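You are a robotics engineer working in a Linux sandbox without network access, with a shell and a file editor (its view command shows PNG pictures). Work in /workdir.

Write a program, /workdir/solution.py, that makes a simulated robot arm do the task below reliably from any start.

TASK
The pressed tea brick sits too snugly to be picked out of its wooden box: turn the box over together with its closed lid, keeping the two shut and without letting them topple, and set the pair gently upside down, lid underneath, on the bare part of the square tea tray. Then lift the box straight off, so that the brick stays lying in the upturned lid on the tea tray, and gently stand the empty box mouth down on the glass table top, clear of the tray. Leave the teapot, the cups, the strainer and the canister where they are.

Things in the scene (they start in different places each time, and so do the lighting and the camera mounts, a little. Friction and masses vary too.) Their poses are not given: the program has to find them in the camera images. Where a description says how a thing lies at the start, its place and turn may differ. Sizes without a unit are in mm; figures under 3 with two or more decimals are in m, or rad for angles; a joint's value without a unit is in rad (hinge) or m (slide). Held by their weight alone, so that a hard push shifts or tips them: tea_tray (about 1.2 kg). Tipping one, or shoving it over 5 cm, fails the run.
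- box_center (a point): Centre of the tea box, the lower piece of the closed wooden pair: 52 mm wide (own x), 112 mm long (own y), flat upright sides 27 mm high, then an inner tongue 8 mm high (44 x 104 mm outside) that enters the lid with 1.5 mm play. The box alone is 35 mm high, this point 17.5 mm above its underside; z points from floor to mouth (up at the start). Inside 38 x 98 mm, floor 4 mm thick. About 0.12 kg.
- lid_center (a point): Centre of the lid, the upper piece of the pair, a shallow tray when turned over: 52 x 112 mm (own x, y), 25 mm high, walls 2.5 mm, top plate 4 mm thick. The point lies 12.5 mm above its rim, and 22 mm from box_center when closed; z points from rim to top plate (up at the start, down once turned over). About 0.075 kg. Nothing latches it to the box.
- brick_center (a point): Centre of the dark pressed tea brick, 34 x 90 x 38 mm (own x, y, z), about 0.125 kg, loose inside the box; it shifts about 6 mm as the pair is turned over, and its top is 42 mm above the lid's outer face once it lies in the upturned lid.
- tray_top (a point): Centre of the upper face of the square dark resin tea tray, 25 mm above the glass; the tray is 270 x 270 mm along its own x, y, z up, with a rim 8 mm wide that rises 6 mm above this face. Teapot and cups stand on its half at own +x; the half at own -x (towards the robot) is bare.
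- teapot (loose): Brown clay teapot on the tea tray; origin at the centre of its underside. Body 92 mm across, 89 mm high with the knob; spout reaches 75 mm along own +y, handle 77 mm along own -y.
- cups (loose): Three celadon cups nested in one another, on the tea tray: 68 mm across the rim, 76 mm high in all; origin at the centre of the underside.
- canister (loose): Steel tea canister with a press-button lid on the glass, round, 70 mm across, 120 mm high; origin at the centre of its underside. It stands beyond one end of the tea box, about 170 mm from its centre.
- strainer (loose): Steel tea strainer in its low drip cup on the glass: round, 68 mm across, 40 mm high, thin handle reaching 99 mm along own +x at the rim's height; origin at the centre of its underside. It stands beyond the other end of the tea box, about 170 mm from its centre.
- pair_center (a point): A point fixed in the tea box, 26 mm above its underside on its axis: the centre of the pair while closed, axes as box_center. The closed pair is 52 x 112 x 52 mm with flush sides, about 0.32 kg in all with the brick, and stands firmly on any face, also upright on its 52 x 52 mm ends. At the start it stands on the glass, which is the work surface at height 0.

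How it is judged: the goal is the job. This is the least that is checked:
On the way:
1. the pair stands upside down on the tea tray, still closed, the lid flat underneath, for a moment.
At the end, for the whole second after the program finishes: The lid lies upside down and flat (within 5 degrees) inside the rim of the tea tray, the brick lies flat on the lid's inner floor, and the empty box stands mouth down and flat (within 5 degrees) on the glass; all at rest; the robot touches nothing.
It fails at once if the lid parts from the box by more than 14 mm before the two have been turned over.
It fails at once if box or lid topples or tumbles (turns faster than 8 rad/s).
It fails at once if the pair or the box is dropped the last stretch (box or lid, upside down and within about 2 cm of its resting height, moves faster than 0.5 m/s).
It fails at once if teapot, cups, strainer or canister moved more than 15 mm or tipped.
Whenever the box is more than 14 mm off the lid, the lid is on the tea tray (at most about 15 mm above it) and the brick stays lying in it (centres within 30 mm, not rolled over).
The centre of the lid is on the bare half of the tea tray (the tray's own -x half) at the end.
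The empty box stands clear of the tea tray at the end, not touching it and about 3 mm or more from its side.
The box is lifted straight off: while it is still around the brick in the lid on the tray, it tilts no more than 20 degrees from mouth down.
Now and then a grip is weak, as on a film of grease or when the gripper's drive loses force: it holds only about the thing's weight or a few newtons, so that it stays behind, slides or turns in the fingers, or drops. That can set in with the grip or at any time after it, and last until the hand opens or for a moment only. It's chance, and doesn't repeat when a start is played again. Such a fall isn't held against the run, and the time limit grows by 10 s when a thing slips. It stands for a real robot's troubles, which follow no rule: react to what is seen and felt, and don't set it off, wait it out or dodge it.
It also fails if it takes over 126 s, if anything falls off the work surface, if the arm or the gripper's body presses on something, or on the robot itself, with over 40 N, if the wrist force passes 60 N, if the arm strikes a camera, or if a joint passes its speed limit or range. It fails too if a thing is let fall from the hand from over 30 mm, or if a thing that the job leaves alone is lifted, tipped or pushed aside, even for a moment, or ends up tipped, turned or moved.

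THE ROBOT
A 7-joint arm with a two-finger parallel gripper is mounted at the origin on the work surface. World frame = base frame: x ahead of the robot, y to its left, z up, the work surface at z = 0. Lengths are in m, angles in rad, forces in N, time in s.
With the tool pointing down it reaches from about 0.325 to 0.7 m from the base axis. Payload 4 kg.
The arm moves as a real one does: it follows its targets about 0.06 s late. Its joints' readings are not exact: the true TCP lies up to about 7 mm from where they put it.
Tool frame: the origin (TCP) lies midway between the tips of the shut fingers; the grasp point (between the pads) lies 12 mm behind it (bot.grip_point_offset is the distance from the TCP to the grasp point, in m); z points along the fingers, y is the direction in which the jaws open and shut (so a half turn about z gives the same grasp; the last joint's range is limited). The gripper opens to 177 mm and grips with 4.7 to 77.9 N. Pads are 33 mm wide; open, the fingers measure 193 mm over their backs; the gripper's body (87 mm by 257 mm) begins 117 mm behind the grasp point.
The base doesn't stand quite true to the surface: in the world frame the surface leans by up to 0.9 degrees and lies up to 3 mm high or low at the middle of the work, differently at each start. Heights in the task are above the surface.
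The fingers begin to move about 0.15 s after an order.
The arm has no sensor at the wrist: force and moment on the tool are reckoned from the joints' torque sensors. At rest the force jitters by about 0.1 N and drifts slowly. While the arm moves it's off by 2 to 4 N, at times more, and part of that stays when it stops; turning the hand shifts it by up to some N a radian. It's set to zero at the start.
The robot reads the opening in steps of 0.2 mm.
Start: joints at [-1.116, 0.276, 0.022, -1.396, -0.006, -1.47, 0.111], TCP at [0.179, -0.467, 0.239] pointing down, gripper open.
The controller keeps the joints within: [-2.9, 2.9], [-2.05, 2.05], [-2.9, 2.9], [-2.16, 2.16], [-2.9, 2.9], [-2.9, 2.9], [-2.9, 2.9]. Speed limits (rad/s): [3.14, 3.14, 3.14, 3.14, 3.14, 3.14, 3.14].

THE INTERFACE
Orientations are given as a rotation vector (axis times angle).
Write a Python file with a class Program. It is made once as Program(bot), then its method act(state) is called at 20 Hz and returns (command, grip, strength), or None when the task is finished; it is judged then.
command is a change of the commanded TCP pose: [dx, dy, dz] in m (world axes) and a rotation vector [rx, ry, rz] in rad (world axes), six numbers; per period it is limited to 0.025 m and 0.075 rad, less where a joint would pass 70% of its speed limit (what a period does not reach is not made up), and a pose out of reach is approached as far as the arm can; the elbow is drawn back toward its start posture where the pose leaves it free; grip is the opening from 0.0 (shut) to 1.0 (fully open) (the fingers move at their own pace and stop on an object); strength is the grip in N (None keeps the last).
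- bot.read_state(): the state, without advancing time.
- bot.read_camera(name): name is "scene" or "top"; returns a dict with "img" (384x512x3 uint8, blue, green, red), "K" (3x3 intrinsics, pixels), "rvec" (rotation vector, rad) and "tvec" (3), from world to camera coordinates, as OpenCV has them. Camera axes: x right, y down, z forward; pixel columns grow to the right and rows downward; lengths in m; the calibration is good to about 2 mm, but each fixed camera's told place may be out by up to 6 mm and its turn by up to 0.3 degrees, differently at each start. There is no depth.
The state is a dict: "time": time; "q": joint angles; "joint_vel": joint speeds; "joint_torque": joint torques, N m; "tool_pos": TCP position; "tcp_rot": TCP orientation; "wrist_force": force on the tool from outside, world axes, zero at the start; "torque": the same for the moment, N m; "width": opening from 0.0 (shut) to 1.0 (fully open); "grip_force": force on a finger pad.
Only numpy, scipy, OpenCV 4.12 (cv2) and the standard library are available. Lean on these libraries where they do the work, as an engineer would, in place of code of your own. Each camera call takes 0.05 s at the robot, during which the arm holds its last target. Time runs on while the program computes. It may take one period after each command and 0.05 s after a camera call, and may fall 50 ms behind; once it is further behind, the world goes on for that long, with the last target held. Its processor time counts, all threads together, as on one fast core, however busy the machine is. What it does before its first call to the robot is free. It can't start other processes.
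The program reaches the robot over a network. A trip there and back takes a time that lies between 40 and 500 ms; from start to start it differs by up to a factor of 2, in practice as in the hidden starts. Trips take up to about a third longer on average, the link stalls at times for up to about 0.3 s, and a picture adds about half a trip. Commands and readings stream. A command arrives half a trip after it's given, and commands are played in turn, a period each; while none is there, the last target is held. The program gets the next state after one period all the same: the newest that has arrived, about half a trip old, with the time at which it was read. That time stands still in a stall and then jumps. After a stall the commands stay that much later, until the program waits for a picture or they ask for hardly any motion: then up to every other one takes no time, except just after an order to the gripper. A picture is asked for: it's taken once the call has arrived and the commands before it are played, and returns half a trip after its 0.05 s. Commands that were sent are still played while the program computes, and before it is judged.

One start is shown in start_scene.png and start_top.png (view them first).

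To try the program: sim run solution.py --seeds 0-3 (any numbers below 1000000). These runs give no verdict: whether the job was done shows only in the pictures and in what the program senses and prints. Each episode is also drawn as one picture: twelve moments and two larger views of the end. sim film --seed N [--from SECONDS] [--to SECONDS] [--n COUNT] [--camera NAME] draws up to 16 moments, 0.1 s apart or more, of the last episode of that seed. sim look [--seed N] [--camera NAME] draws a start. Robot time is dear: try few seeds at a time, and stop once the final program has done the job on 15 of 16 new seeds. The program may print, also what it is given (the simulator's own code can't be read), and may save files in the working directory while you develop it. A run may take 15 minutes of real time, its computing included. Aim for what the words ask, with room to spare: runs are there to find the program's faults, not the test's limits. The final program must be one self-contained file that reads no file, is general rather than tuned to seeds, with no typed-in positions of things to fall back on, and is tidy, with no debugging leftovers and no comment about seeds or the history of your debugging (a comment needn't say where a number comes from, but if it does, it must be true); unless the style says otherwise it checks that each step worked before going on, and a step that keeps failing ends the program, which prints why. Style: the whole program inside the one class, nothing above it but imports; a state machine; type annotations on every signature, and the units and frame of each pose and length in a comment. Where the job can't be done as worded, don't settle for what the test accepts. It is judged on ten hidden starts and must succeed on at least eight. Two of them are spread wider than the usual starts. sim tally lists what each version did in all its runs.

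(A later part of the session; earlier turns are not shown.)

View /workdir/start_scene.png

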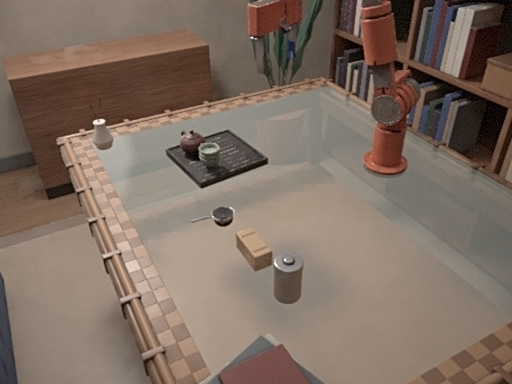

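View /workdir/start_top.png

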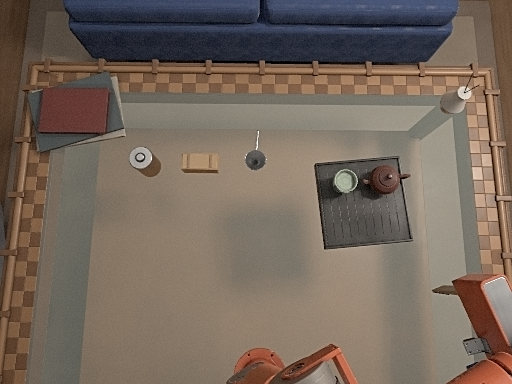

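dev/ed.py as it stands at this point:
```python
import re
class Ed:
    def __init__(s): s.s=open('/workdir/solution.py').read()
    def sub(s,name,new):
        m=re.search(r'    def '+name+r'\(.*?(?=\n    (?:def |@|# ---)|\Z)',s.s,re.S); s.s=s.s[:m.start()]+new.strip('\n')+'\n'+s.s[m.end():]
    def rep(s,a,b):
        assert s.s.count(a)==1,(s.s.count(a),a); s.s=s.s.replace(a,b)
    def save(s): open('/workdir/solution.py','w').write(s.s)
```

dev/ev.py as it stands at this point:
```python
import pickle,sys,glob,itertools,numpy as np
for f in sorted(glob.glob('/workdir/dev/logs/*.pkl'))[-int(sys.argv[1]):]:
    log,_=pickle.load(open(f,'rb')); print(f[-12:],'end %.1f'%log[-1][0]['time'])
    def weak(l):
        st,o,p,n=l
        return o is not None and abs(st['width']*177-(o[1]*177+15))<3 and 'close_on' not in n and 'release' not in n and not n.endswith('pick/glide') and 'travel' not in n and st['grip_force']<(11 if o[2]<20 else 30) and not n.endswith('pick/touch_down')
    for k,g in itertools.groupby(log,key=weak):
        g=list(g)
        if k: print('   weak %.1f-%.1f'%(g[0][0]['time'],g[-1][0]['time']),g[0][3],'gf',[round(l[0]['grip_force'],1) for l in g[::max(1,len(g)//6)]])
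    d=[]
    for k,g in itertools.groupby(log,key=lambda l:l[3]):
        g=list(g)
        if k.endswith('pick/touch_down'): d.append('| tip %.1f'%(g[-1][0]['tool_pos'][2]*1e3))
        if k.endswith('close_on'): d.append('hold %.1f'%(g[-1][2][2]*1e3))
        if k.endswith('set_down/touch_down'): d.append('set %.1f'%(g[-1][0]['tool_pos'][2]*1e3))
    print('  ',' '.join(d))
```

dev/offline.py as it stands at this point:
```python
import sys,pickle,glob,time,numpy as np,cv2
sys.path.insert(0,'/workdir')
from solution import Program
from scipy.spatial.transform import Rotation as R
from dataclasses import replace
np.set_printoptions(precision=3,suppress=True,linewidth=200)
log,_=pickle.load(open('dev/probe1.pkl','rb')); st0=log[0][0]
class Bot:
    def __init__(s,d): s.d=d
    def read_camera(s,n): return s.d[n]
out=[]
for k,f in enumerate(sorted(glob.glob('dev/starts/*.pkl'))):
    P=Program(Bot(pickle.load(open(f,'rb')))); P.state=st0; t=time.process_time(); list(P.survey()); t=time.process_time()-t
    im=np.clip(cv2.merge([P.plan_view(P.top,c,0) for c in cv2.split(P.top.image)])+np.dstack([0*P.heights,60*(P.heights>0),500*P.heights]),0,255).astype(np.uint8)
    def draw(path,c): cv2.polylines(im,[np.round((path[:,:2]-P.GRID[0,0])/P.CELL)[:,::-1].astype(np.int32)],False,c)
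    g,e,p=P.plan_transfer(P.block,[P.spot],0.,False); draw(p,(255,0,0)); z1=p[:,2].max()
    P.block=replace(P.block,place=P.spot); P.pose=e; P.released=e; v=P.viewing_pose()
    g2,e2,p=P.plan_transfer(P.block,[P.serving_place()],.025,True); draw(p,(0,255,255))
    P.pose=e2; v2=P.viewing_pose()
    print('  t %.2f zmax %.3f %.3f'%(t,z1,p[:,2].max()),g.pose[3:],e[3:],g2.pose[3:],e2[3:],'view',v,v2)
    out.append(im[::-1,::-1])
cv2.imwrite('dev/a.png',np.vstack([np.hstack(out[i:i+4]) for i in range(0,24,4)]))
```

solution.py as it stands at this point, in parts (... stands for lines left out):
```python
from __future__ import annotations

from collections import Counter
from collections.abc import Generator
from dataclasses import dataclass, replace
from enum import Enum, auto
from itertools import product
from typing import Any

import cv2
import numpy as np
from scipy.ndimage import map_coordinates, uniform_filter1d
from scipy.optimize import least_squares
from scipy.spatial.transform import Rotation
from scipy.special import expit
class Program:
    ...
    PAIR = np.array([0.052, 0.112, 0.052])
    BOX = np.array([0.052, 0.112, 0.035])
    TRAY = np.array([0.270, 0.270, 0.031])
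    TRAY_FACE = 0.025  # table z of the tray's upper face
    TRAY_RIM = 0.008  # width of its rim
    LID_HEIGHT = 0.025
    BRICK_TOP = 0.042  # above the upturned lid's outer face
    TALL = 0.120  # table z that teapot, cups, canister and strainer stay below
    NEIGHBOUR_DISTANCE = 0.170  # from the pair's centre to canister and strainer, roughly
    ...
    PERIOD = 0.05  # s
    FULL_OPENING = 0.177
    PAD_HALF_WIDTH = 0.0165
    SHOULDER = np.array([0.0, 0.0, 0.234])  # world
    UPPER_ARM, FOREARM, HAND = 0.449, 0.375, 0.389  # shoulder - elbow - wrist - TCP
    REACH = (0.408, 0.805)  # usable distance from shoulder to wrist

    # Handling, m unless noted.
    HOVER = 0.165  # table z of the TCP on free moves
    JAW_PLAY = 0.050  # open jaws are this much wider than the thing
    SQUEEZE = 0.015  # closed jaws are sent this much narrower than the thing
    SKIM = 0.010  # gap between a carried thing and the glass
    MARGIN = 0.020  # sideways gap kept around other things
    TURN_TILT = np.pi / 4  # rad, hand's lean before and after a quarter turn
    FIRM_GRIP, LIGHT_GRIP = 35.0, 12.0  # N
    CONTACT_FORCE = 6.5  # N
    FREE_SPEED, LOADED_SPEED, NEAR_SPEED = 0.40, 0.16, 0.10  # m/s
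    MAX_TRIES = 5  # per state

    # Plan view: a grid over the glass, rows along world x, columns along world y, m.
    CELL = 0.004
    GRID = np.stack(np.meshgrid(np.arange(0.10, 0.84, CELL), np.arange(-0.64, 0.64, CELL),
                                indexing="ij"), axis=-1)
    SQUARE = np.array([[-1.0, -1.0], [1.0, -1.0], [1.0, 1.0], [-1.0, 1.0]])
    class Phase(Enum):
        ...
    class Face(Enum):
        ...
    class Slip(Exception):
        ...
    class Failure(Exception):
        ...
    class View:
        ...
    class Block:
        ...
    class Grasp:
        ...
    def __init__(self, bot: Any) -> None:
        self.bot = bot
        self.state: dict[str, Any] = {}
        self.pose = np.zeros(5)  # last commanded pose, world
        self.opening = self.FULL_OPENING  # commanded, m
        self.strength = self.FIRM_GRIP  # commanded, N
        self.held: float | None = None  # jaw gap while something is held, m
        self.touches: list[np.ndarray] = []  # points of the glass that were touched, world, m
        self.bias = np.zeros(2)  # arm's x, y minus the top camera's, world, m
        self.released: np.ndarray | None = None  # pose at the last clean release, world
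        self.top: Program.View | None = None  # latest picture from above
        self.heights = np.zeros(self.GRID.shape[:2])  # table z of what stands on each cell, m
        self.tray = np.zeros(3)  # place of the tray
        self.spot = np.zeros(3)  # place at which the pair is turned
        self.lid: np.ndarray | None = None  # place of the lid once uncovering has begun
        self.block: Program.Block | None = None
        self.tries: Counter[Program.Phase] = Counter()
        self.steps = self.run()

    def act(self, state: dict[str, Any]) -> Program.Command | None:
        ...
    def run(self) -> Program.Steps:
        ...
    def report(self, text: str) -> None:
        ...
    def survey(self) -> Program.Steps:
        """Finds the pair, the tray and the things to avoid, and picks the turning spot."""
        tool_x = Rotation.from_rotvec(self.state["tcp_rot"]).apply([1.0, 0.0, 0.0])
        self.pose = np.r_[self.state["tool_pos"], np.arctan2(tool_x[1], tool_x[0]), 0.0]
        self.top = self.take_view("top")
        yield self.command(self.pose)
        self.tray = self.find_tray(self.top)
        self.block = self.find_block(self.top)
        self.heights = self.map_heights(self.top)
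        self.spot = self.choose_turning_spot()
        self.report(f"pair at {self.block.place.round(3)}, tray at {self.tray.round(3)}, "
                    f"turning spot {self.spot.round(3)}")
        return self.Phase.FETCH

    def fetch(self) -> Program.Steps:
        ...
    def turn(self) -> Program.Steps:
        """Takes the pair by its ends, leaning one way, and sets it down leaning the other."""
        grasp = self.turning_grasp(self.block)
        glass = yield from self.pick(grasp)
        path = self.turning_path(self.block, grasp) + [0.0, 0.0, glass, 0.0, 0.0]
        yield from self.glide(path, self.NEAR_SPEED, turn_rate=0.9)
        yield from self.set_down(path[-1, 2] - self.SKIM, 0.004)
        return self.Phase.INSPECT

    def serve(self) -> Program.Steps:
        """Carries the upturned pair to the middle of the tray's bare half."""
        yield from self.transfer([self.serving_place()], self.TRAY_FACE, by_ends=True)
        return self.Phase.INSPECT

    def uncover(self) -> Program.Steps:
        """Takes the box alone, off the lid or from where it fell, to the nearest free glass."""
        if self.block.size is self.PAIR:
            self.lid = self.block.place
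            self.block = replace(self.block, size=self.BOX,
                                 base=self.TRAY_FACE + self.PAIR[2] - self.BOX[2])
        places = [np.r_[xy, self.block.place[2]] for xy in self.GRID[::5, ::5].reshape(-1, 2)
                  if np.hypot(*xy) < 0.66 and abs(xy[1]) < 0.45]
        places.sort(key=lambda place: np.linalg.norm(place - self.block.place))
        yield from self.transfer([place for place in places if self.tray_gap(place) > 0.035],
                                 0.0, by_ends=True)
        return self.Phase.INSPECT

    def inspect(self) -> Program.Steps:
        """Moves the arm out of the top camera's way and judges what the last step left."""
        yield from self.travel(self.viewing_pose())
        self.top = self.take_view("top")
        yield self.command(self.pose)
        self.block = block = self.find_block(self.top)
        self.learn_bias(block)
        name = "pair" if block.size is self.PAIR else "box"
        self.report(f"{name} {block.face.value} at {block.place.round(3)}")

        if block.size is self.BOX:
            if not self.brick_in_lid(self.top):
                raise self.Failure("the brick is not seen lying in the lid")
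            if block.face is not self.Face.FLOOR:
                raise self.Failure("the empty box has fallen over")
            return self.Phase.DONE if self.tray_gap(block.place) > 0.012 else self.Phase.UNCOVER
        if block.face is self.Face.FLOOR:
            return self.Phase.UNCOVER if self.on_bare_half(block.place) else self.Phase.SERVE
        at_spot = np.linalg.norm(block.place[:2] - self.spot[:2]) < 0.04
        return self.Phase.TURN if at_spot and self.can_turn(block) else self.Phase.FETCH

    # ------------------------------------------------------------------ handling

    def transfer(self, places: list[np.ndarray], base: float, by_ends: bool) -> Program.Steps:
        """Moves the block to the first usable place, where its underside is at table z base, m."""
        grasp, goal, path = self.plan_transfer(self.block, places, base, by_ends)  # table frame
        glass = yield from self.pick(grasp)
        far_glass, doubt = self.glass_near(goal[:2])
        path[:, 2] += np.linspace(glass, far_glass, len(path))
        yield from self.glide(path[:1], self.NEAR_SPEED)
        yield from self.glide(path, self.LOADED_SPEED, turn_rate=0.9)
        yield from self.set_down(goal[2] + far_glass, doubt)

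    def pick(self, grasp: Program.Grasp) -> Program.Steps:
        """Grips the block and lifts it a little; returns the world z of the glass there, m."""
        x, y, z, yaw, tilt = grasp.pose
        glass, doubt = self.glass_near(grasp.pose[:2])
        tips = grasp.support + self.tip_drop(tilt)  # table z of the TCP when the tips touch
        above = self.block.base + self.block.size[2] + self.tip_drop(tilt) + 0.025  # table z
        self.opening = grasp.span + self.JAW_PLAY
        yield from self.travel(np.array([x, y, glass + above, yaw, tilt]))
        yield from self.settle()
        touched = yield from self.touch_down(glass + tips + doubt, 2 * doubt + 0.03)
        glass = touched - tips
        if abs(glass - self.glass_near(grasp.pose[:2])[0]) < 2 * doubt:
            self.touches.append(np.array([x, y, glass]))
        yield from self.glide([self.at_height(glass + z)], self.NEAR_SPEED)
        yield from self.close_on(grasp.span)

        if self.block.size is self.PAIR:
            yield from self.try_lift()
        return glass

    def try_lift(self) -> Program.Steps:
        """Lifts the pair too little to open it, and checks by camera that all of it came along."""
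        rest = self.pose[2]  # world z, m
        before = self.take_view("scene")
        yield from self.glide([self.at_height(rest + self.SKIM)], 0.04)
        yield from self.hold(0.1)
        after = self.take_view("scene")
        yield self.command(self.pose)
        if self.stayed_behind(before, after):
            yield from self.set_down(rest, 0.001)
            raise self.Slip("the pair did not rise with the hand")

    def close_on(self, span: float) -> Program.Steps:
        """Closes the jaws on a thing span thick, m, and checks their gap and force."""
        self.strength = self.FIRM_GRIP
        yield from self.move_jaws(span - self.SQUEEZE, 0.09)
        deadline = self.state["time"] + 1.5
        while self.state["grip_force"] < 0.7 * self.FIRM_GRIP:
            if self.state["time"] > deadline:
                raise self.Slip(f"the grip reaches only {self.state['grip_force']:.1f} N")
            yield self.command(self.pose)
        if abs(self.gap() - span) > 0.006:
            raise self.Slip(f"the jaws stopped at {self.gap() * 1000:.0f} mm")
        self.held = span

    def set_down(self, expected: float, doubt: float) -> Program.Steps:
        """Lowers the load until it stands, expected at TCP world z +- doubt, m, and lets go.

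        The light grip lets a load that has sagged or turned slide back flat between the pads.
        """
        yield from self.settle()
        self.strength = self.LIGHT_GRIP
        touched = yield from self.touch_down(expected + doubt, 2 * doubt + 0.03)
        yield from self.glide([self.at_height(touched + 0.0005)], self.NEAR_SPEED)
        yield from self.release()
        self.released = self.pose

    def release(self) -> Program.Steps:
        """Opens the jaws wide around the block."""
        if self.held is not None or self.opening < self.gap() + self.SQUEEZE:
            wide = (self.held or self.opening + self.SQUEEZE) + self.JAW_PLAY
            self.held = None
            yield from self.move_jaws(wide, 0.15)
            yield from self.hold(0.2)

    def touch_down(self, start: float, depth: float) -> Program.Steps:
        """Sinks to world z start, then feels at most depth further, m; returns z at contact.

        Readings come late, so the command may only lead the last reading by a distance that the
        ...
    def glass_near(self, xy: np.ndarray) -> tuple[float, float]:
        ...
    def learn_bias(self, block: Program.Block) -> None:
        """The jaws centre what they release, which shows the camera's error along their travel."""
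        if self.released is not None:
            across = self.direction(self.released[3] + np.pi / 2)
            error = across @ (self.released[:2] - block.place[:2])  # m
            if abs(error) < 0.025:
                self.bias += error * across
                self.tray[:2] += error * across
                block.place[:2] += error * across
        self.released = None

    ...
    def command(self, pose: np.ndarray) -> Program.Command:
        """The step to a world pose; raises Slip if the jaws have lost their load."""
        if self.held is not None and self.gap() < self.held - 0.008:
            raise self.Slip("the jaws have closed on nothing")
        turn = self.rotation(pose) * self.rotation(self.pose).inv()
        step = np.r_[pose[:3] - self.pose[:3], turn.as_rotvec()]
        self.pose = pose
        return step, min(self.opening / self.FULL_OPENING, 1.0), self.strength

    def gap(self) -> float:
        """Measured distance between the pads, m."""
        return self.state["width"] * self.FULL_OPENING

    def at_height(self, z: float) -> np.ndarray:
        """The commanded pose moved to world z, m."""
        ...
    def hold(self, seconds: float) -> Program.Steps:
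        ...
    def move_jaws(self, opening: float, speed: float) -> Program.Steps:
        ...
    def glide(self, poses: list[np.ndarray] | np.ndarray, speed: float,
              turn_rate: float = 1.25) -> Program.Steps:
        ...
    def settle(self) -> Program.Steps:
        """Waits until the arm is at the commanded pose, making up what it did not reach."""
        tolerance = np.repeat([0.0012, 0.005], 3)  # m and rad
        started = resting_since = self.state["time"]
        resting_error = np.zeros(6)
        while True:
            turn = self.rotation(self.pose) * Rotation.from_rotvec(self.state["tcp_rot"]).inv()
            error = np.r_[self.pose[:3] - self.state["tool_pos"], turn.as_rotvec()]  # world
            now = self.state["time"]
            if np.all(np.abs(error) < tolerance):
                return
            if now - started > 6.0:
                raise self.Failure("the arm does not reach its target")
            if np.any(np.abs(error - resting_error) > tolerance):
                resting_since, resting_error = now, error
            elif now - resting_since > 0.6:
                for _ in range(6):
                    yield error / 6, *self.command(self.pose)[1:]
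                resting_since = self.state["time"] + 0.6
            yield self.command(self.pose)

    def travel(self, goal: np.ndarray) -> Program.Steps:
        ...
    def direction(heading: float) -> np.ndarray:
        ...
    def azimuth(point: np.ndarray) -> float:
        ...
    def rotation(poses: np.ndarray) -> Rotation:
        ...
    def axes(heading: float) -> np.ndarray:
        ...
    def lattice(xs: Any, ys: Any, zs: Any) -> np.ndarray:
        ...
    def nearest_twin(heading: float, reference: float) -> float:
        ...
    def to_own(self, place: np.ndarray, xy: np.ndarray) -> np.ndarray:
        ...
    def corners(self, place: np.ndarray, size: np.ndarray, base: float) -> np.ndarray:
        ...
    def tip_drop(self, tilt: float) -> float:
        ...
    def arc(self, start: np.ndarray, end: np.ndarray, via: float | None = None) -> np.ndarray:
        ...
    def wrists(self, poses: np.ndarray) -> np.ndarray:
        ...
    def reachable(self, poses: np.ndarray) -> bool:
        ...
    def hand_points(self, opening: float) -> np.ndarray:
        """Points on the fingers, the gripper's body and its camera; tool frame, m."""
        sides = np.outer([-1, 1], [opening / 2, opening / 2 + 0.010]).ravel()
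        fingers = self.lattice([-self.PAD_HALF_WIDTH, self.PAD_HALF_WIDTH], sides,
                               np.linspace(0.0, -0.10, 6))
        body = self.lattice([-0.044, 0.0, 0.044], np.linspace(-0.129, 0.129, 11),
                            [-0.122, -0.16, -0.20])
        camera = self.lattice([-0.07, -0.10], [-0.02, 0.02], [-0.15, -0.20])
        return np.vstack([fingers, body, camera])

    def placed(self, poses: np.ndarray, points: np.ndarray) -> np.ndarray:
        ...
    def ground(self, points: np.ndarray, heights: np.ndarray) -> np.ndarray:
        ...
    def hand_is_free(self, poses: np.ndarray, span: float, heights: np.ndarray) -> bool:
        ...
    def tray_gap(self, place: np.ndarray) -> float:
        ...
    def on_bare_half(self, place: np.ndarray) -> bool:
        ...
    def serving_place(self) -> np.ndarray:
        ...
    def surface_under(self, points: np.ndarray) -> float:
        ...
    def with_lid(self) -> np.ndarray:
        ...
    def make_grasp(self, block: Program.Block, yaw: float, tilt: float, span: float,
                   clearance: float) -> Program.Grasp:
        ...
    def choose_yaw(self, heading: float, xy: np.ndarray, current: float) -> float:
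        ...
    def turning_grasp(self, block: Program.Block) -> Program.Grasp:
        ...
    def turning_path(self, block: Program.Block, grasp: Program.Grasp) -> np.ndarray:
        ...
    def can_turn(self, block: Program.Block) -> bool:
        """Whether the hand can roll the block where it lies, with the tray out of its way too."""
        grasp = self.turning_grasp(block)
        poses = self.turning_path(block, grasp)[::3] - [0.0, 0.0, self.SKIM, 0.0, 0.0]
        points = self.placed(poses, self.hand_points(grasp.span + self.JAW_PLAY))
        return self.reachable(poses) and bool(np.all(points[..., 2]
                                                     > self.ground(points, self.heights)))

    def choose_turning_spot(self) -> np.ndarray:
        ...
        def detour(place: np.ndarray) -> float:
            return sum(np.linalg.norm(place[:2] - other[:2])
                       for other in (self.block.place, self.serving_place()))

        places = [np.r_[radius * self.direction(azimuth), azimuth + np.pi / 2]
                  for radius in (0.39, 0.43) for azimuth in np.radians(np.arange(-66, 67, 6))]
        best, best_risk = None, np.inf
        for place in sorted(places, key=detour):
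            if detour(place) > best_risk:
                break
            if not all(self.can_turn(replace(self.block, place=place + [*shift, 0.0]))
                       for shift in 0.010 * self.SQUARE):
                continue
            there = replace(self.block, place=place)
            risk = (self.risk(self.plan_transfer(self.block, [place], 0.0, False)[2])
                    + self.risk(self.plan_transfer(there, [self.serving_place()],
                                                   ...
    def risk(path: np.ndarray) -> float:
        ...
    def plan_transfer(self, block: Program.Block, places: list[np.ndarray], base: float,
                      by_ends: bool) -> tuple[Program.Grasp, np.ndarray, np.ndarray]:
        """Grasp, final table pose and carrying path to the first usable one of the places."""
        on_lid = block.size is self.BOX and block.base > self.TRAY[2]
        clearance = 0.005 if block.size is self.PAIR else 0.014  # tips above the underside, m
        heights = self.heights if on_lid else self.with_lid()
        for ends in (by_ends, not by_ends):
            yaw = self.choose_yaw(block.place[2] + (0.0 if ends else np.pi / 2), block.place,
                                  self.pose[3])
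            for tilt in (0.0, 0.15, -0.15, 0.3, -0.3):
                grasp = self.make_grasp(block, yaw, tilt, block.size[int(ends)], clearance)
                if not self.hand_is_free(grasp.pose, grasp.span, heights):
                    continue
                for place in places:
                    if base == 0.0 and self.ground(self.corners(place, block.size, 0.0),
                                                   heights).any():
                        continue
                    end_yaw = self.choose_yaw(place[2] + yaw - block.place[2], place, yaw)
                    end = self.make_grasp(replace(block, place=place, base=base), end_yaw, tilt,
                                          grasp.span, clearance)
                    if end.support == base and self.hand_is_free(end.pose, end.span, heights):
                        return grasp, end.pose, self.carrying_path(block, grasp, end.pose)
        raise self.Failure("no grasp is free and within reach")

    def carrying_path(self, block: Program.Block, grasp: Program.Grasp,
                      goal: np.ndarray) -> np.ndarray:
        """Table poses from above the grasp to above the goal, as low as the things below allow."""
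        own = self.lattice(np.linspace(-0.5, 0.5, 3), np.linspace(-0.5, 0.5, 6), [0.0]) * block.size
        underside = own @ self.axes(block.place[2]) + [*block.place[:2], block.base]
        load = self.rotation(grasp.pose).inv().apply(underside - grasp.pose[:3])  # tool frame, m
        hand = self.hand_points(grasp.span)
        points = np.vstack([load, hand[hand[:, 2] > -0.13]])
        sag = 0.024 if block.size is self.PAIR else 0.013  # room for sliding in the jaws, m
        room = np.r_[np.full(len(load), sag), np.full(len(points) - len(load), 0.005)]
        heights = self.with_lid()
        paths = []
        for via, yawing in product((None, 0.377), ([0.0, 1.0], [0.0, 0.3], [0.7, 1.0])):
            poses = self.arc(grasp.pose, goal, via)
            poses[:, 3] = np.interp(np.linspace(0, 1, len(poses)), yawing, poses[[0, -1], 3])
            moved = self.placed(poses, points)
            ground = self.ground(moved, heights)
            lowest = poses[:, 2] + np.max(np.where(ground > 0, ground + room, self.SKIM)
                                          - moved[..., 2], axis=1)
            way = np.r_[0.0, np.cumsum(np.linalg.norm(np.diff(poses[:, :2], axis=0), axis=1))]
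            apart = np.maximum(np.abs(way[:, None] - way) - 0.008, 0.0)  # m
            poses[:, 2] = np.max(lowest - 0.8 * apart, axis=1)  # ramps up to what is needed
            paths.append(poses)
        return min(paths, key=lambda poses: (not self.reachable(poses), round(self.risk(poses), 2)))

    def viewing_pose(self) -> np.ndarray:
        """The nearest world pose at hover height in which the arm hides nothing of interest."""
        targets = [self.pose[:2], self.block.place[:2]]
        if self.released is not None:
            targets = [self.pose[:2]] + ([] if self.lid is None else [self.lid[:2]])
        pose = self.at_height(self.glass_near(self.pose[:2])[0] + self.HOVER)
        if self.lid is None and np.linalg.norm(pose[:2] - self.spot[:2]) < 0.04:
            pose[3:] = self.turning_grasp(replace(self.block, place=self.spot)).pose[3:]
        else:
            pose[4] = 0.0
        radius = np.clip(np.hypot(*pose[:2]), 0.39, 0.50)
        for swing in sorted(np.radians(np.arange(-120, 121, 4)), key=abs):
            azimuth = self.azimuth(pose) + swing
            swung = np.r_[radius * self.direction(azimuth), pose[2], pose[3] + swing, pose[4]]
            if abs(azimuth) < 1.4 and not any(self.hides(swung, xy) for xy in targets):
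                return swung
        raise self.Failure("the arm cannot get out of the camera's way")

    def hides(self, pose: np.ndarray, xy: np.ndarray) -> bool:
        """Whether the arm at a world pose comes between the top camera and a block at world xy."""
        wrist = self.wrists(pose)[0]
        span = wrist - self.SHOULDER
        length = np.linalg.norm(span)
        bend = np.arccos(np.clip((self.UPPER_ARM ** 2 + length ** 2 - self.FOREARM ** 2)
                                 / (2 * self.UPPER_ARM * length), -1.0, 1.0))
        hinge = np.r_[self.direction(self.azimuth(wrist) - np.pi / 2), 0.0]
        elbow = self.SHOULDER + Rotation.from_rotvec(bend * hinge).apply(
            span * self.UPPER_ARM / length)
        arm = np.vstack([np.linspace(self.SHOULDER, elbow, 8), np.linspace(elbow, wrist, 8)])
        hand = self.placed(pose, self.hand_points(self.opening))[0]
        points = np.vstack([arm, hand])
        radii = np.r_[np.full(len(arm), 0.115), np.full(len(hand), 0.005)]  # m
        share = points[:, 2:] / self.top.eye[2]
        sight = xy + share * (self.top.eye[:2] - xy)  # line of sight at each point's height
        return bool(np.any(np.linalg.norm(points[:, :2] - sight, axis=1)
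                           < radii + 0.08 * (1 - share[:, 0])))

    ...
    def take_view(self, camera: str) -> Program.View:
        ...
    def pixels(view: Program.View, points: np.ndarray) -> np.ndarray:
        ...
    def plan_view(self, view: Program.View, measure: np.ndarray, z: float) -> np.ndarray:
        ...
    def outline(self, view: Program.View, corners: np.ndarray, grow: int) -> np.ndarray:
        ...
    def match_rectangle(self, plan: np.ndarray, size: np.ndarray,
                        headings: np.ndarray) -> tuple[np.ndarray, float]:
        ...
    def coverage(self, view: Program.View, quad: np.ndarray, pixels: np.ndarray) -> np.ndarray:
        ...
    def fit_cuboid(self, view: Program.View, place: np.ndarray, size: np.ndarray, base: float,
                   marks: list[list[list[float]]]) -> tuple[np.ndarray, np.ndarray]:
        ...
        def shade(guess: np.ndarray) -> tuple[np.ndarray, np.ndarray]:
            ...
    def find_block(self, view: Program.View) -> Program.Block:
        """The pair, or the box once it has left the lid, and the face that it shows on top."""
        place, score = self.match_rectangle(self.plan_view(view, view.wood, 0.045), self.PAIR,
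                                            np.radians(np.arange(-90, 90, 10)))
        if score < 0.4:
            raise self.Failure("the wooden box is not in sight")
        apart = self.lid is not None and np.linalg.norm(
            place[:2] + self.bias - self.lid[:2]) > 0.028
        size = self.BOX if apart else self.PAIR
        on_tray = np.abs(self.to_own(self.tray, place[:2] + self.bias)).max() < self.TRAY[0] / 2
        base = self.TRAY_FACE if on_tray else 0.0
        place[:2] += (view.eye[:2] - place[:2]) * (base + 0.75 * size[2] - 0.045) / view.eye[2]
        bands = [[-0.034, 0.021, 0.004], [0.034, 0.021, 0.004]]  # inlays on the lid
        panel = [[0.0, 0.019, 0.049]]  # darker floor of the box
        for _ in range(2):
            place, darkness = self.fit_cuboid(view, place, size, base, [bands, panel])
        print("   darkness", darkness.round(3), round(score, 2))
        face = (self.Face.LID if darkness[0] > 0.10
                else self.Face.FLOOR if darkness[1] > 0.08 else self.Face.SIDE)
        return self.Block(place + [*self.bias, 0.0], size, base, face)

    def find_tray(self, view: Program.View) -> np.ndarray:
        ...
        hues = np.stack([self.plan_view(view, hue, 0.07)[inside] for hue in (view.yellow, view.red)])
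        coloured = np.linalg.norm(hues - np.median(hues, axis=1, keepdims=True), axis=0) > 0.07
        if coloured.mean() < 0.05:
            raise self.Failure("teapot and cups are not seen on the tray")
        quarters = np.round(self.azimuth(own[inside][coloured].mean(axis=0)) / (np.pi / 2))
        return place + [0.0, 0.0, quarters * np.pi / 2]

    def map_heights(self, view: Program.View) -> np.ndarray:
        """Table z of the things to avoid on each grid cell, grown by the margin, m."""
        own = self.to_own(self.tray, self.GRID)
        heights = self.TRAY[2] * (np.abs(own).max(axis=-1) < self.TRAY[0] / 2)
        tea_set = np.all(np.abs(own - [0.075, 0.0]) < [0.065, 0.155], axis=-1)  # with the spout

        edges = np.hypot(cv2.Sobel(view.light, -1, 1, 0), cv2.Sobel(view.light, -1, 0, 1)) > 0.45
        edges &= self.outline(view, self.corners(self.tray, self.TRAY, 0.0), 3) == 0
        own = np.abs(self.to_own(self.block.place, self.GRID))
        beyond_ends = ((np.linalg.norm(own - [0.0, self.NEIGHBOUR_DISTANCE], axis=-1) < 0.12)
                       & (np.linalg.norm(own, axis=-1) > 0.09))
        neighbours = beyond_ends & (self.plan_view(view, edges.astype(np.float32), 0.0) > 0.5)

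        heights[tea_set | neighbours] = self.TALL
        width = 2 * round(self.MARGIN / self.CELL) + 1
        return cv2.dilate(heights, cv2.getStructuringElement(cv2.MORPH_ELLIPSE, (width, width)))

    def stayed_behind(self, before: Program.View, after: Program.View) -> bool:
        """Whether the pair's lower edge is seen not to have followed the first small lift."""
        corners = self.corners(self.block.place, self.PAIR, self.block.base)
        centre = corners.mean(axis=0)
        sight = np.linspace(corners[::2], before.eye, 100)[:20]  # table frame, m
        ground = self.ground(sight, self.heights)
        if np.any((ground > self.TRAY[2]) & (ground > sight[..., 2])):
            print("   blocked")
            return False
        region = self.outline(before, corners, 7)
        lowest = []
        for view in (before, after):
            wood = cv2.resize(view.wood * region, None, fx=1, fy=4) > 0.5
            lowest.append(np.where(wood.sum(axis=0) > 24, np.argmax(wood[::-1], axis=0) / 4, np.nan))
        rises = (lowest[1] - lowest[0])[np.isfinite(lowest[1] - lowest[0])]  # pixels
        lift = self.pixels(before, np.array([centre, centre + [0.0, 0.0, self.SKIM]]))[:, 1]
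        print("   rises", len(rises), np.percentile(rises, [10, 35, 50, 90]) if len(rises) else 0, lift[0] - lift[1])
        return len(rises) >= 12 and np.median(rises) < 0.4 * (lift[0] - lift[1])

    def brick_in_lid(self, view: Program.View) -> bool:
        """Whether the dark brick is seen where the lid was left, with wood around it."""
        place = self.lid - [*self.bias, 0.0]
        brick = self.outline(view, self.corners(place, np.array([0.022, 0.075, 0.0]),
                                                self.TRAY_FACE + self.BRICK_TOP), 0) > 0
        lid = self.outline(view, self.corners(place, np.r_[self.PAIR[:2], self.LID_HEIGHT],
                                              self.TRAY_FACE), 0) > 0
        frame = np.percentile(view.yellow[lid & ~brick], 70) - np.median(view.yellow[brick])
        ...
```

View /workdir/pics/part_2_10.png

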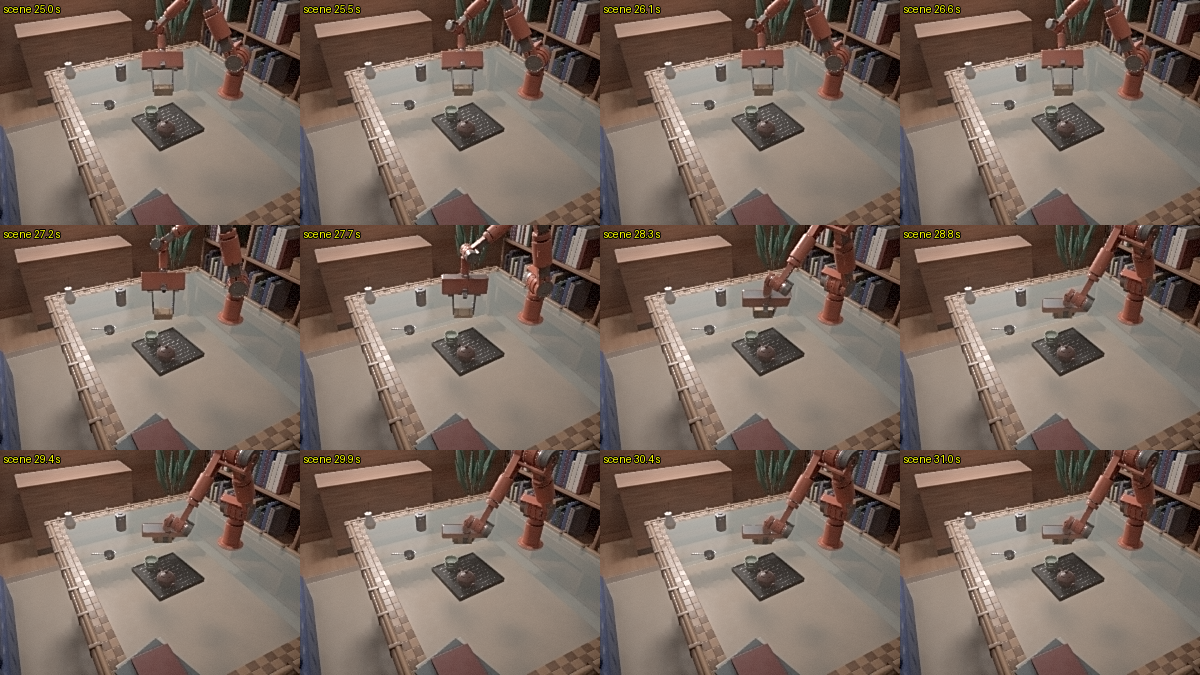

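```bash
cd /workdir && python3 - <<'EOF'
import pickle,glob,numpy as np
for f in sorted(glob.glob('/workdir/dev/logs/*.pkl')):
    _,im=pickle.load(open(f,'rb')); print([tuple((i[5]*1e3).round().astype(int).tolist()) for i in im if i[1]=='top'][2:])
EOF
python3 - <<'EOF'
import sys; sys.path.insert(0,'/workdir/dev')
from ed import Ed
e=Ed()
e.rep('JAW_PLAY = 0.050','JAW_PLAY = 0.060')
e.rep('FIRM_GRIP, LIGHT_GRIP = 35.0, 12.0','FIRM_GRIP, LIGHT_GRIP = 25.0, 14.0')
e.rep('MAX_TRIES = 5','MAX_TRIES = 6')
e.rep('''        self.held: float | None = None  # jaw gap while something is held, m
''','''        self.span = 0.0  # thickness of what is being handled, m
        self.holding = False
        self.insecure = False  # the grip has weakened or the load has dragged since it was taken
        self.free_force = 0.0  # upward wrist force that was read with nothing touched, world, N
''')
e.rep('''        self.tray = np.zeros(3)  # place of the tray
''','''        self.blinds = self.heights.copy()  # the same for what can hide the pair from the side, m
        self.tray = np.zeros(3)  # place of the tray
''')
e.rep('self.heights = self.map_heights(self.top)','self.heights, self.blinds = self.map_heights(self.top)')
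e.rep('''        path = self.turning_path(self.block, grasp) + [0.0, 0.0, glass, 0.0, 0.0]
        yield from self.glide(path, self.NEAR_SPEED, turn_rate=0.9)
        yield from self.set_down(path[-1, 2] - self.SKIM, 0.004)
''','''        path = self.turning_path(self.block, grasp) + [0.0, 0.0, glass, 0.0, 0.0]
        rests = path[:, 2] - self.SKIM
        rests[1:-1] = np.nan
        yield from self.carry(path, rests, 0.003)
''')
e.rep('yield from self.transfer([self.serving_place()], self','yield from self.transfer(self.serving_places(), self')
e.rep('''            self.lid = self.block.place
''','''            self.lid = self.block.place if self.lid is None else self.lid
''')
e.rep('''        if block.face is self.Face.FLOOR:
            return self.Phase.UNCOVER if self.on_bare_half(block.place) else self.Phase.SERVE
''','''        if self.lid is not None:
            return self.Phase.UNCOVER
        if block.face is self.Face.FLOOR:
            return self.Phase.UNCOVER if self.on_bare_half(block.place) else self.Phase.SERVE
''')
e.sub('transfer','''
    def transfer(self, places: list[np.ndarray], base: float, by_ends: bool) -> Program.Steps:
        """Moves the block to the first usable place, where its underside is at table z base, m."""
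        grasp, goal, path = self.plan_transfer(self.block, places, base, by_ends)  # table frame
        rests = self.resting_heights(self.block, grasp, path)
        rests[-1] = goal[2]
        glass = yield from self.pick(grasp)
        far_glass, doubt = self.glass_near(goal[:2])
        glass = np.linspace(glass, far_glass, len(path))
        path[:, 2] += glass
        yield from self.glide(path[:1], self.NEAR_SPEED)
        yield from self.carry(path, rests + glass, doubt)
''')
e.sub('pick','''
    def pick(self, grasp: Program.Grasp) -> Program.Steps:
        """Grips the block and lifts it a little; returns the world z of the glass there, m."""
        x, y, z, yaw, tilt = grasp.pose
        glass, doubt = self.glass_near(grasp.pose[:2])
        tips = grasp.support + self.tip_drop(tilt)  # table z of the TCP when the tips touch
        above = self.block.base + self.block.size[2] + self.tip_drop(tilt) + 0.025  # table z
        self.span, self.opening = grasp.span, grasp.span + self.JAW_PLAY
        yield from self.travel(np.array([x, y, glass + above, yaw, tilt]))
        yield from self.settle()
        self.free_force = self.state["wrist_force"][2]
        touched = yield from self.touch_down(glass + tips, doubt)
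        if touched - tips > glass + doubt + 0.012:
            raise self.Slip("the fingers met something on the way down")
        if touched - tips > glass - doubt - 0.012:
            glass = touched - tips
            self.touches.append(np.array([x, y, glass]))
        yield from self.glide([self.at_height(max(glass + z, touched + 0.002))], self.NEAR_SPEED)
        yield from self.close_jaws()
        yield from self.try_lift()
        return glass
''')
e.sub('try_lift','''
    def try_lift(self) -> Program.Steps:
        """Lifts the load too little to part box and lid, and checks that all of it came along."""
        rest = self.pose[2]  # world z, m
        before = self.take_view("scene") if self.block.size is self.PAIR else None
        yield from self.glide([self.at_height(rest + self.SKIM)], 0.04)
        if before is None:
            yield from self.settle()
            behind = False
        else:
            yield from self.hold(0.1)
            behind = self.stayed_behind(before, self.take_view("scene"))
        yield self.command(self.pose)
        if behind or self.insecure:
            yield from self.set_down(rest, 0.001)
            raise self.Slip("the load did not rise with the hand" if behind else "the grip is weak")

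    def carry(self, path: np.ndarray, rests: np.ndarray, doubt: float) -> Program.Steps:
        """Takes the load along world poses and sets it down; sooner if the grip turns insecure.

        Rests: world z +- doubt, m, at which the load stands below each pose; NaN where it cannot.
        """
        for pose in self.timed(path, self.LOADED_SPEED, 0.9):
            if self.insecure:
                break
            yield self.command(pose)
        here = int(np.argmin(np.linalg.norm(path - self.pose, axis=1)))
        stop = min(np.flatnonzero(np.isfinite(rests)), key=lambda index: abs(index - here))
        if self.insecure:
            onward = np.linspace(here, stop, abs(stop - here) + 1).round().astype(int)
            yield from self.glide(path[onward], self.LOADED_SPEED, 0.9)
        yield from self.set_down(rests[stop], doubt)
        if stop < len(path) - 1:
            raise self.Slip("the grip gave way during the carry")
''')
e.sub('close_on','''
    def close_jaws(self) -> Program.Steps:
        """Closes the jaws on the block and checks their gap and force."""
        self.strength = self.FIRM_GRIP
        yield from self.move_jaws(self.span - self.SQUEEZE, 0.10)
        deadline = self.state["time"] + 1.5
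        while self.state["grip_force"] < 0.9 * self.FIRM_GRIP:
            if self.state["time"] > deadline:
                raise self.Slip(f"the grip reaches only {self.state['grip_force']:.1f} N")
            yield self.command(self.pose)
        if abs(self.gap() - self.span) > 0.006:
            raise self.Slip(f"the jaws stopped at {self.gap() * 1000:.0f} mm")
        self.holding, self.insecure = True, False
''')
e.rep('yield from self.touch_down(expected + doubt, 2 * doubt + 0.03)','yield from self.touch_down(expected, doubt)')
e.sub('release','''
    def release(self) -> Program.Steps:
        """Opens the jaws wide around the block."""
        self.holding = False
        yield from self.move_jaws(self.span + self.JAW_PLAY, 0.15)
        yield from self.hold(0.2)
''')
e.sub('touch_down','''
    def touch_down(self, expected: float, doubt: float) -> Program.Steps:
        """Feels for a contact expected at TCP world z +- doubt, m; returns the z it was felt at.

        Readings come late, so the command may only lead the last reading by a distance that the
        arm's stiffness, which falls with reach, turns into a harmless force.
        """
        rest_force = min(self.state["wrist_force"][2], self.free_force + 3.0)
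        lead = 0.016 * np.sum(self.wrists(self.pose)[0, :2] ** 2)  # m
        start = min(expected + doubt, self.pose[2])
        yield from self.glide([self.at_height(start)], self.LOADED_SPEED)
        while (self.state["wrist_force"][2] - rest_force < self.CONTACT_FORCE
               and (self.holding or self.state["grip_force"] < 0.5)):
            if self.pose[2] < expected - doubt - 0.04:
                raise self.Failure("no surface was felt below the hand")
            slack = lead - (self.state["tool_pos"][2] - self.pose[2])
            yield self.command(self.at_height(self.pose[2] - np.clip(slack, 0.00003, 0.0006)))
        return float(self.state["tool_pos"][2])
''')
e.rep('''                self.bias += error * across
                self.tray[:2] += error * across
                block.place[:2] += error * across
''','''                for seen in (self.bias, self.tray, self.spot, block.place):
                    seen[:2] += error * across
''')
e.rep('''        """The step to a world pose; raises Slip if the jaws have lost their load."""
        if self.held is not None and self.gap() < self.held - 0.008:
            raise self.Slip("the jaws have closed on nothing")
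''','''        """The step to a world pose. Watches the load too: raises Slip if the jaws have lost it."""
        if self.holding:
            if self.gap() < self.span - 0.008:
                raise self.Slip("the jaws have closed on nothing")
            self.insecure |= self.state["grip_force"] < 0.75 * self.strength or self.dragging()
''')
e.rep('''    def gap(self)''','''    def dragging(self) -> bool:
        """Whether the load presses on something below it."""
        return self.holding and self.state["wrist_force"][2] - self.free_force > 10.0

    def gap(self)''')
e.sub('glide','''
    def timed(self, poses: list[np.ndarray] | np.ndarray, speed: float,
              turn_rate: float) -> np.ndarray:
        """One world pose per period through the given ones; speed in m/s, turn_rate in rad/s."""
        path = np.vstack([self.pose, poses])
        legs, wrists = np.diff(path, axis=0), self.wrists(path)
        last_joint = path[:, 3] - np.arctan2(wrists[:, 1], wrists[:, 0])  # roughly, rad
        durations = np.max([np.linalg.norm(legs[:, :3], axis=1) / speed,
                            np.linalg.norm(legs[:, 3:], axis=1) / turn_rate,
                            np.linalg.norm(np.diff(wrists, axis=0), axis=1) / 0.65,
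                            np.abs(np.diff(last_joint)) / 1.7], axis=0)
        times = np.r_[0.0, np.cumsum(durations)]
        ramp = 3 if times[-1] > 0.3 else 1  # periods of easing on either side of a corner
        ticks = np.arange(1 - ramp, np.ceil(times[-1] / self.PERIOD) + ramp + 1) * self.PERIOD
        samples = np.column_stack([np.interp(ticks, times, column) for column in path.T])
        return uniform_filter1d(samples, 2 * ramp + 1, axis=0, mode="nearest")

    def glide(self, poses: list[np.ndarray] | np.ndarray, speed: float,
              turn_rate: float = 1.25) -> Program.Steps:
        """Follows world poses with rounded corners; speed in m/s, turn_rate in rad/s."""
        for pose in self.timed(poses, speed, turn_rate):
            yield self.command(pose)
''')
e.rep('if np.all(np.abs(error) < tolerance):','if np.all(np.abs(error) < tolerance) or self.dragging():')
e.rep('camera = self.lattice([-0.07, -0.10], [-0.02, 0.02], [-0.15, -0.20])','camera = self.lattice([-0.10, -0.07, 0.07, 0.10], [-0.02, 0.02], [-0.15, -0.20])')
e.rep('''"""Points on the fingers, the gripper's body and its camera; tool frame, m."""''','''"""Points on the fingers, the body and its camera (on either side); tool frame, m."""''')
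e.sub('serving_place','''
    def serving_places(self) -> list[np.ndarray]:
        """The middle of the tray's bare half, then places beside it; long axis along own y."""
        inset = (self.TRAY[0] / 2 - self.TRAY_RIM) / 2  # m
        own = [[-inset, 0.0, 0.0], [0.015 - inset, 0.02, 0.0], [0.015 - inset, -0.02, 0.0]]
        return list(self.tray + own @ self.axes(self.tray[2]))
''')
e.rep('(self.block.place, self.serving_place()))','(self.block.place, self.serving_places()[0]))')
e.rep('''self.plan_transfer(there, [self.serving_place()],''','''self.plan_transfer(there, self.serving_places(),''')
e.rep('for shift in 0.010 * self.SQUARE','for shift in 0.015 * self.SQUARE')
e.rep('''        poses = self.turning_path(block, grasp)[::3] - [0.0, 0.0, self.SKIM, 0.0, 0.0]
        points = self.placed(poses, self.hand_points(grasp.span + self.JAW_PLAY))
        return self.reachable(poses) and bool(np.all(points[..., 2]
                                                     > self.ground(points, self.heights)))
''','''        poses = self.turning_path(block, grasp)[::3] - [0.0, 0.0, self.SKIM, 0.0, 0.0]
        points = self.placed(poses, self.hand_points(grasp.span + self.JAW_PLAY))
        free = np.all(points[..., 2] > self.ground(points, self.heights))
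        return bool(free) and self.reachable(poses)
''')
e.rep('''                if not self.hand_is_free(grasp.pose, grasp.span, heights):
''','''                if (grasp.support > block.base + 0.008
                        or not self.hand_is_free(grasp.pose, grasp.span, heights)):
''')
e.rep('''    def carrying_path(self''','''    def load_points(self, block: Program.Block, grasp: Program.Grasp) -> np.ndarray:
        """Points on the underside of the held block; tool frame, m."""
        own = self.lattice(np.linspace(-0.5, 0.5, 3), np.linspace(-0.5, 0.5, 6), [0.0]) * block.size
        underside = own @ self.axes(block.place[2]) + [*block.place[:2], block.base]
        return self.rotation(grasp.pose).inv().apply(underside - grasp.pose[:3])

    def resting_heights(self, block: Program.Block, grasp: Program.Grasp,
                        path: np.ndarray) -> np.ndarray:
        """Table z of the TCP with the block on the glass below each pose, m; NaN if not free."""
        poses = path.copy()
        poses[:, 2] = grasp.pose[2] - block.base
        points = self.placed(poses, np.vstack([self.load_points(block, grasp),
                                               self.hand_points(grasp.span + self.JAW_PLAY)]))
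        ground = self.ground(points, self.with_lid())
        return np.where(np.all((ground == 0) | (points[..., 2] > ground), axis=1),
                        poses[:, 2], np.nan)

    def carrying_path(self''')
e.rep('''        own = self.lattice(np.linspace(-0.5, 0.5, 3), np.linspace(-0.5, 0.5, 6), [0.0]) * block.size
        underside = own @ self.axes(block.place[2]) + [*block.place[:2], block.base]
        load = self.rotation(grasp.pose).inv().apply(underside - grasp.pose[:3])  # tool frame, m
        hand = self.hand_points(grasp.span)
''','''        load, hand = self.load_points(block, grasp), self.hand_points(grasp.span)
''')
e.rep('''        targets = [self.pose[:2], self.block.place[:2]]
        if self.released is not None:
            targets = [self.pose[:2]] + ([] if self.lid is None else [self.lid[:2]])
''','''        patches = [(self.pose[:2], 0.18 if self.released is None else 0.08)]  # centre, radius, m
        if self.lid is not None:
            patches.append((self.lid[:2], 0.08))
''')
e.rep('not any(self.hides(swung, xy) for xy in targets)','not any(self.hides(swung, *patch) for patch in patches)')
e.rep('''xy: np.ndarray) -> bool:
        """Whether the arm at a world pose comes between the top camera and a block at world xy."""''','''xy: np.ndarray, radius: float) -> bool:
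        """Whether the arm at a world pose hides from the top camera a radius, m, around world xy."""''')
e.rep('radii + 0.08 * (1','radii + radius * (1')
e.rep('if score < 0.4:','if score < 0.5:')
e.rep('''    def map_heights(self, view: Program.View) -> np.ndarray:
        """Table z of the things to avoid on each grid cell, grown by the margin, m."""''','''    def map_heights(self, view: Program.View) -> tuple[np.ndarray, np.ndarray]:
        """Table z on each grid cell, m: of all that is to be avoided, and of the tall things."""''')
e.rep('''        own = np.abs(self.to_own(self.block.place, self.GRID))
        beyond_ends = ((np.linalg.norm(own - [0.0, self.NEIGHBOUR_DISTANCE], axis=-1) < 0.12)
                       & (np.linalg.norm(own, axis=-1) > 0.09))
        neighbours = beyond_ends & (self.plan_view(view, edges.astype(np.float32), 0.0) > 0.5)

        heights[tea_set | neighbours] = self.TALL
        width = 2 * round(self.MARGIN / self.CELL) + 1
        return cv2.dilate(heights, cv2.getStructuringElement(cv2.MORPH_ELLIPSE, (width, width)))
''','''        own = self.to_own(self.block.place, self.GRID)
        seen = ((self.plan_view(view, edges.astype(np.float32), 0.0) > 0.5)
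                & (np.linalg.norm(own, axis=-1) > 0.09))
        warm = self.plan_view(view, view.wood, 0.0)  # the canister's side mirrors warm colours
        strainer, canister = sorted(
            (np.linalg.norm(own - [0.0, end * self.NEIGHBOUR_DISTANCE], axis=-1) for end in (-1, 1)),
            key=lambda distance: warm[distance < 0.055].sum())
        tall = self.TALL * (tea_set | seen & (canister < 0.12))
        heights = np.max([heights, tall, self.TALL * (seen & (strainer < 0.12))], axis=0)

        width = 2 * round(self.MARGIN / self.CELL) + 1
        margin = cv2.getStructuringElement(cv2.MORPH_ELLIPSE, (width, width))
        return cv2.dilate(heights, margin), cv2.dilate(tall, margin)
''')
e.sub('stayed_behind','''
    def stayed_behind(self, before: Program.View, after: Program.View) -> bool:
        """Whether the pair's lower edge is seen not to have followed the first small lift.

        False also when the edge is hidden; the pad force and the next inspection then have to tell.
        """
        corners = self.corners(self.block.place, self.PAIR, self.block.base)
        region = self.outline(before, corners, 7)
        edge = np.vstack([np.linspace(a, b, 25) for a, b in combinations(corners[::2], 2)])
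        sight = np.linspace(edge, before.eye, 150)[:30]  # table frame, m
        hidden = np.any(self.ground(sight, self.blinds) > sight[..., 2] + 0.001, axis=0)
        for column in self.pixels(before, edge[hidden])[:, 0].astype(int):
            region[:, column - 2:column + 4] = 0
        lowest = []  # of the wood in each column, pixels from the picture's foot
        for view in (before, after):
            wood = cv2.resize(view.wood * region, None, fx=1, fy=4) > 0.5
            lowest.append(np.where(wood.sum(axis=0) > 24, np.argmax(wood[::-1], axis=0) / 4, np.nan))
        rises = (lowest[1] - lowest[0])[np.isfinite(lowest[1] - lowest[0])]
        rows = self.pixels(before, corners[0] + np.outer([0, 1], [0.0, 0.0, self.SKIM]))[:, 1]
        print("   rises", len(rises), np.percentile(rises, [10, 35, 50, 90]) if len(rises) else 0, rows[0] - rows[1])
        return len(rises) >= 8 and np.percentile(rises, 70) < 0.4 * (rows[0] - rows[1])
''')
e.rep('from itertools import product','from itertools import combinations, product')
e.save()
o=open('/workdir/dev/offline.py').read().replace('[P.serving_place()]','P.serving_places()'); open('/workdir/dev/offline.py','w').write(o)
o=open('/workdir/dev/ev.py').read().replace("'close_on'","'close_jaws'").replace("(11 if o[2]<20 else 30)","(13 if o[2]<20 else 23)"); open('/workdir/dev/ev.py','w').write(o)
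EOF
OMP_NUM_THREADS=1 python3 dev/offline.py | grep -E "zmax|Err|Trace" | cut -c1-100
cat > dev/lift.py <<'EOF'
import sys,pickle,glob,numpy as np,io,contextlib
sys.path.insert(0,'/workdir')
from solution import Program
from dataclasses import replace
class Bot:
    def read_camera(s,n): return s.d
for f in sorted(glob.glob('dev/logs/*.pkl')):
    log,im=pickle.load(open(f,'rb')); b=Bot(); b.d=im[0][2]; P=Program(b); P.state=log[0][0]
    with contextlib.redirect_stdout(io.StringIO()): list(P.survey())
    sc=[i for i in im if i[1]=='scene']; print(f[-12:])
    for a,c in list(zip(sc[::2],sc[1::2]))[:3]:
        b.d=a[2]; v=P.take_view(''); b.d=c[2]; w=P.take_view(''); P.block=replace(P.block,place=a[4]); P.bias=a[5]
        r=P.stayed_behind(v,w)
        if r: print('   BEHIND')
EOF
python3 dev/lift.py
```

```text
[(-4, 4), (1, 9), (0, 8), (0, 3)]
[(1, 7), (4, 7), (4, 7), (4, 7)]
[(-3, 6), (-1, 7), (-1, 7), (-1, 9)]
[(2, 4), (3, 3), (3, 3), (3, 6)]
[(1, 5), (9, 4), (9, 5), (9, 7)]
[(0, 1), (-4, 2), (-4, 2), (-4, 2), (-3, 0)]
[(0, 1), (0, 1), (0, 1), (0, -1)]
[(-2, 3), (-2, 2), (-5, 0), (-5, 0), (-5, 3)]
[(1, -2), (5, 0), (2, -1), (3, -2)]
[(1, 1), (5, -3), (5, -3), (5, 3)]
  t 0.51 zmax 0.015 0.060 [-1.585  0.   ] [0.314 0.   ] [1.885 0.   ] [-0.105  0.   ] view [ 0.388  
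  t 0.71 zmax 0.015 0.060 [-1.821  0.   ] [-0.  0.] [-1.571  0.   ] [-0.14  0.  ] view [ 0.429 -0.03
  t 0.60 zmax 0.015 0.060 [-0.999  0.   ] [0.524 0.   ] [-1.047  0.   ] [0. 0.] view [ 0.409  0.133 
  t 0.66 zmax 0.015 0.060 [-1.67  0.  ] [-0.209  0.   ] [-1.78  0.  ] [-0.105  0.   ] view [ 0.413 -
  t 0.59 zmax 0.015 0.060 [-1.594  0.   ] [-0.105  0.   ] [-1.676  0.   ] [-0.035  0.   ] view [ 0.3
  t 0.51 zmax 0.015 0.060 [1.204 0.   ] [0.524 0.   ] [-1.047  0.   ] [-0.14  0.  ] view [ 0.409  0.
  t 0.66 zmax 0.015 0.060 [1.323 0.   ] [0.838 0.   ] [-0.733  0.   ] [0.105 0.   ] view [ 0.365  0.
  t 0.70 zmax 0.015 0.060 [-1.621  0.   ] [-0.733  0.   ] [-2.304  0.   ] [-0.035  0.   ] view [ 0.2
  t 0.59 zmax 0.015 0.060 [1.367 0.   ] [0.105 0.   ] [-1.466  0.   ] [0.122 0.   ] view [ 0.39  -0.
  t 0.55 zmax 0.015 0.060 [-2.091  0.   ] [-0.419  0.   ] [-1.99  0.  ] [0.105 0.   ] view [ 0.393 -
  t 0.60 zmax 0.015 0.060 [1.383 0.   ] [0.524 0.   ] [2.094 0.   ] [-0.122  0.   ] view [ 0.371  0.
  t 0.58 zmax 0.015 0.060 [-2.078  0.   ] [-0.105  0.   ] [1.466 0.   ] [-0.105  0.   ] view [ 0.423
  t 0.71 zmax 0.015 0.060 [1.148 0.   ] [0.628 0.   ] [-0.942  0.   ] [-0.157  0.   ] view [ 0.366  
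  t 0.65 zmax 0.015 0.060 [-1.251  0.   ] [0.419 0.   ] [-1.152  0.   ] [0.07 0.  ] view [ 0.381  0.
  t 0.52 zmax 0.015 0.060 [-2.175  0.   ] [-0.733  0.   ] [-2.304  0.   ] [-0.052  0.   ] view [ 0.2
  t 0.67 zmax 0.015 0.060 [-1.54  0.  ] [0.628 0.   ] [-0.942  0.   ] [0.105 0.   ] view [ 0.393  0.
  t 0.66 zmax 0.015 0.060 [-1.554  0.   ] [-0.733  0.   ] [-2.304  0.   ] [0.035 0.   ] view [ 0.29 
  t 0.68 zmax 0.015 0.060 [1.348 0.   ] [0.209 0.   ] [-1.361  0.   ] [0. 0.] view [ 0.389  0.027  0
  t 0.57 zmax 0.015 0.060 [0.848 0.   ] [0.419 0.   ] [-1.152  0.   ] [0. 0.] view [ 0.421  0.089  0
  t 0.82 zmax 0.015 0.060 [-1.382  0.   ] [-0.105  0.   ] [-1.676  0.   ] [0.14 0.  ] view [ 0.423 -
  t 0.56 zmax 0.015 0.060 [-1.909  0.   ] [-0.419  0.   ] [-1.99  0.  ] [-0.122  0.   ] view [ 0.393
  t 0.80 zmax 0.015 0.060 [-1.24  0.  ] [0.105 0.   ] [-1.466  0.   ] [0.105 0.   ] view [ 0.43  -0.
  t 0.59 zmax 0.015 0.060 [-1.963  0.   ] [-0.314  0.   ] [-1.885  0.   ] [-0.087  0.   ] view [ 0.3
  t 0.57 zmax 0.015 0.060 [-1.516  0.   ] [0.105 0.   ] [-1.466  0.   ] [-0.122  0.   ] view [ 0.39 
48849180.pkl
   rises 7 [2.75 2.75 2.75 4.2 ] 2.6734682260790237
   rises 30 [1.175 2.75  2.75  3.275] 2.6574526081747933
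   rises 26 [1.   2.5  2.75 3.  ] 2.657344777869014
13693483.pkl
   rises 21 [1.75 2.5  2.75 3.  ] 2.3881002330022056
   rises 31 [2.5  2.5  2.5  2.75] 2.4687033627794506
   rises 33 [2.25 2.5  2.5  2.75] 2.467418832907697
95426696.pkl
   rises 0 0 2.3400311173057275
   rises 25 [2.6  2.75 3.   3.25] 2.612275814035229
   rises 26 [2.   2.5  2.5  2.75] 2.6128827226992257
96669189.pkl
   rises 1 [-0.5 -0.5 -0.5 -0.5] 2.363897522135119
   rises 30 [0.   0.   0.   0.25] 2.3876926962273615
   BEHIND
   rises 30 [2.   2.25 2.25 2.5 ] 2.37863335664656
06646713.pkl
   rises 0 0 2.3876002963870917
   rises 33 [2.25 2.25 2.25 2.5 ] 2.4790926109184284
   rises 33 [2.25 2.5  2.5  2.75] 2.477407498758282
39453786.pkl
   rises 25 [0.6  2.6  2.75 3.  ] 2.6800883901110524
   rises 32 [2.25 2.25 2.25 2.5 ] 2.4741203185416225
   rises 33 [-0.25  0.    0.    0.2 ] 2.472396939198717
   BEHIND
63897421.pkl
   rises 6 [2.25  2.25  2.375 4.   ] 2.5302599206029015
   rises 18 [2.    2.25  2.25  2.325] 2.529271053735414
   rises 18 [2.25 2.25 2.25 2.5 ] 2.5280018335886325
55570211.pkl
   rises 0 0 2.634395107897376
   rises 29 [0.2  1.9  2.25 2.75] 2.5872388790925527
   rises 26 [0.125 0.875 2.75  3.   ] 2.5859094736036354
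69778213.pkl
   rises 6 [2.5  2.75 2.75 3.  ] 2.624958436281929
   rises 22 [2.25 2.25 2.25 2.5 ] 2.57767863140225
   rises 24 [1.75 2.   2.   2.25] 2.5770028996124665
74222323.pkl
   rises 3 [0.05  0.175 0.25  1.85 ] 2.4008487851173186
   rises 29 [2.   2.   2.25 2.25] 2.3342907019829795
   rises 29 [1.75 2.   2.   2.05] 2.3326579901858793
```

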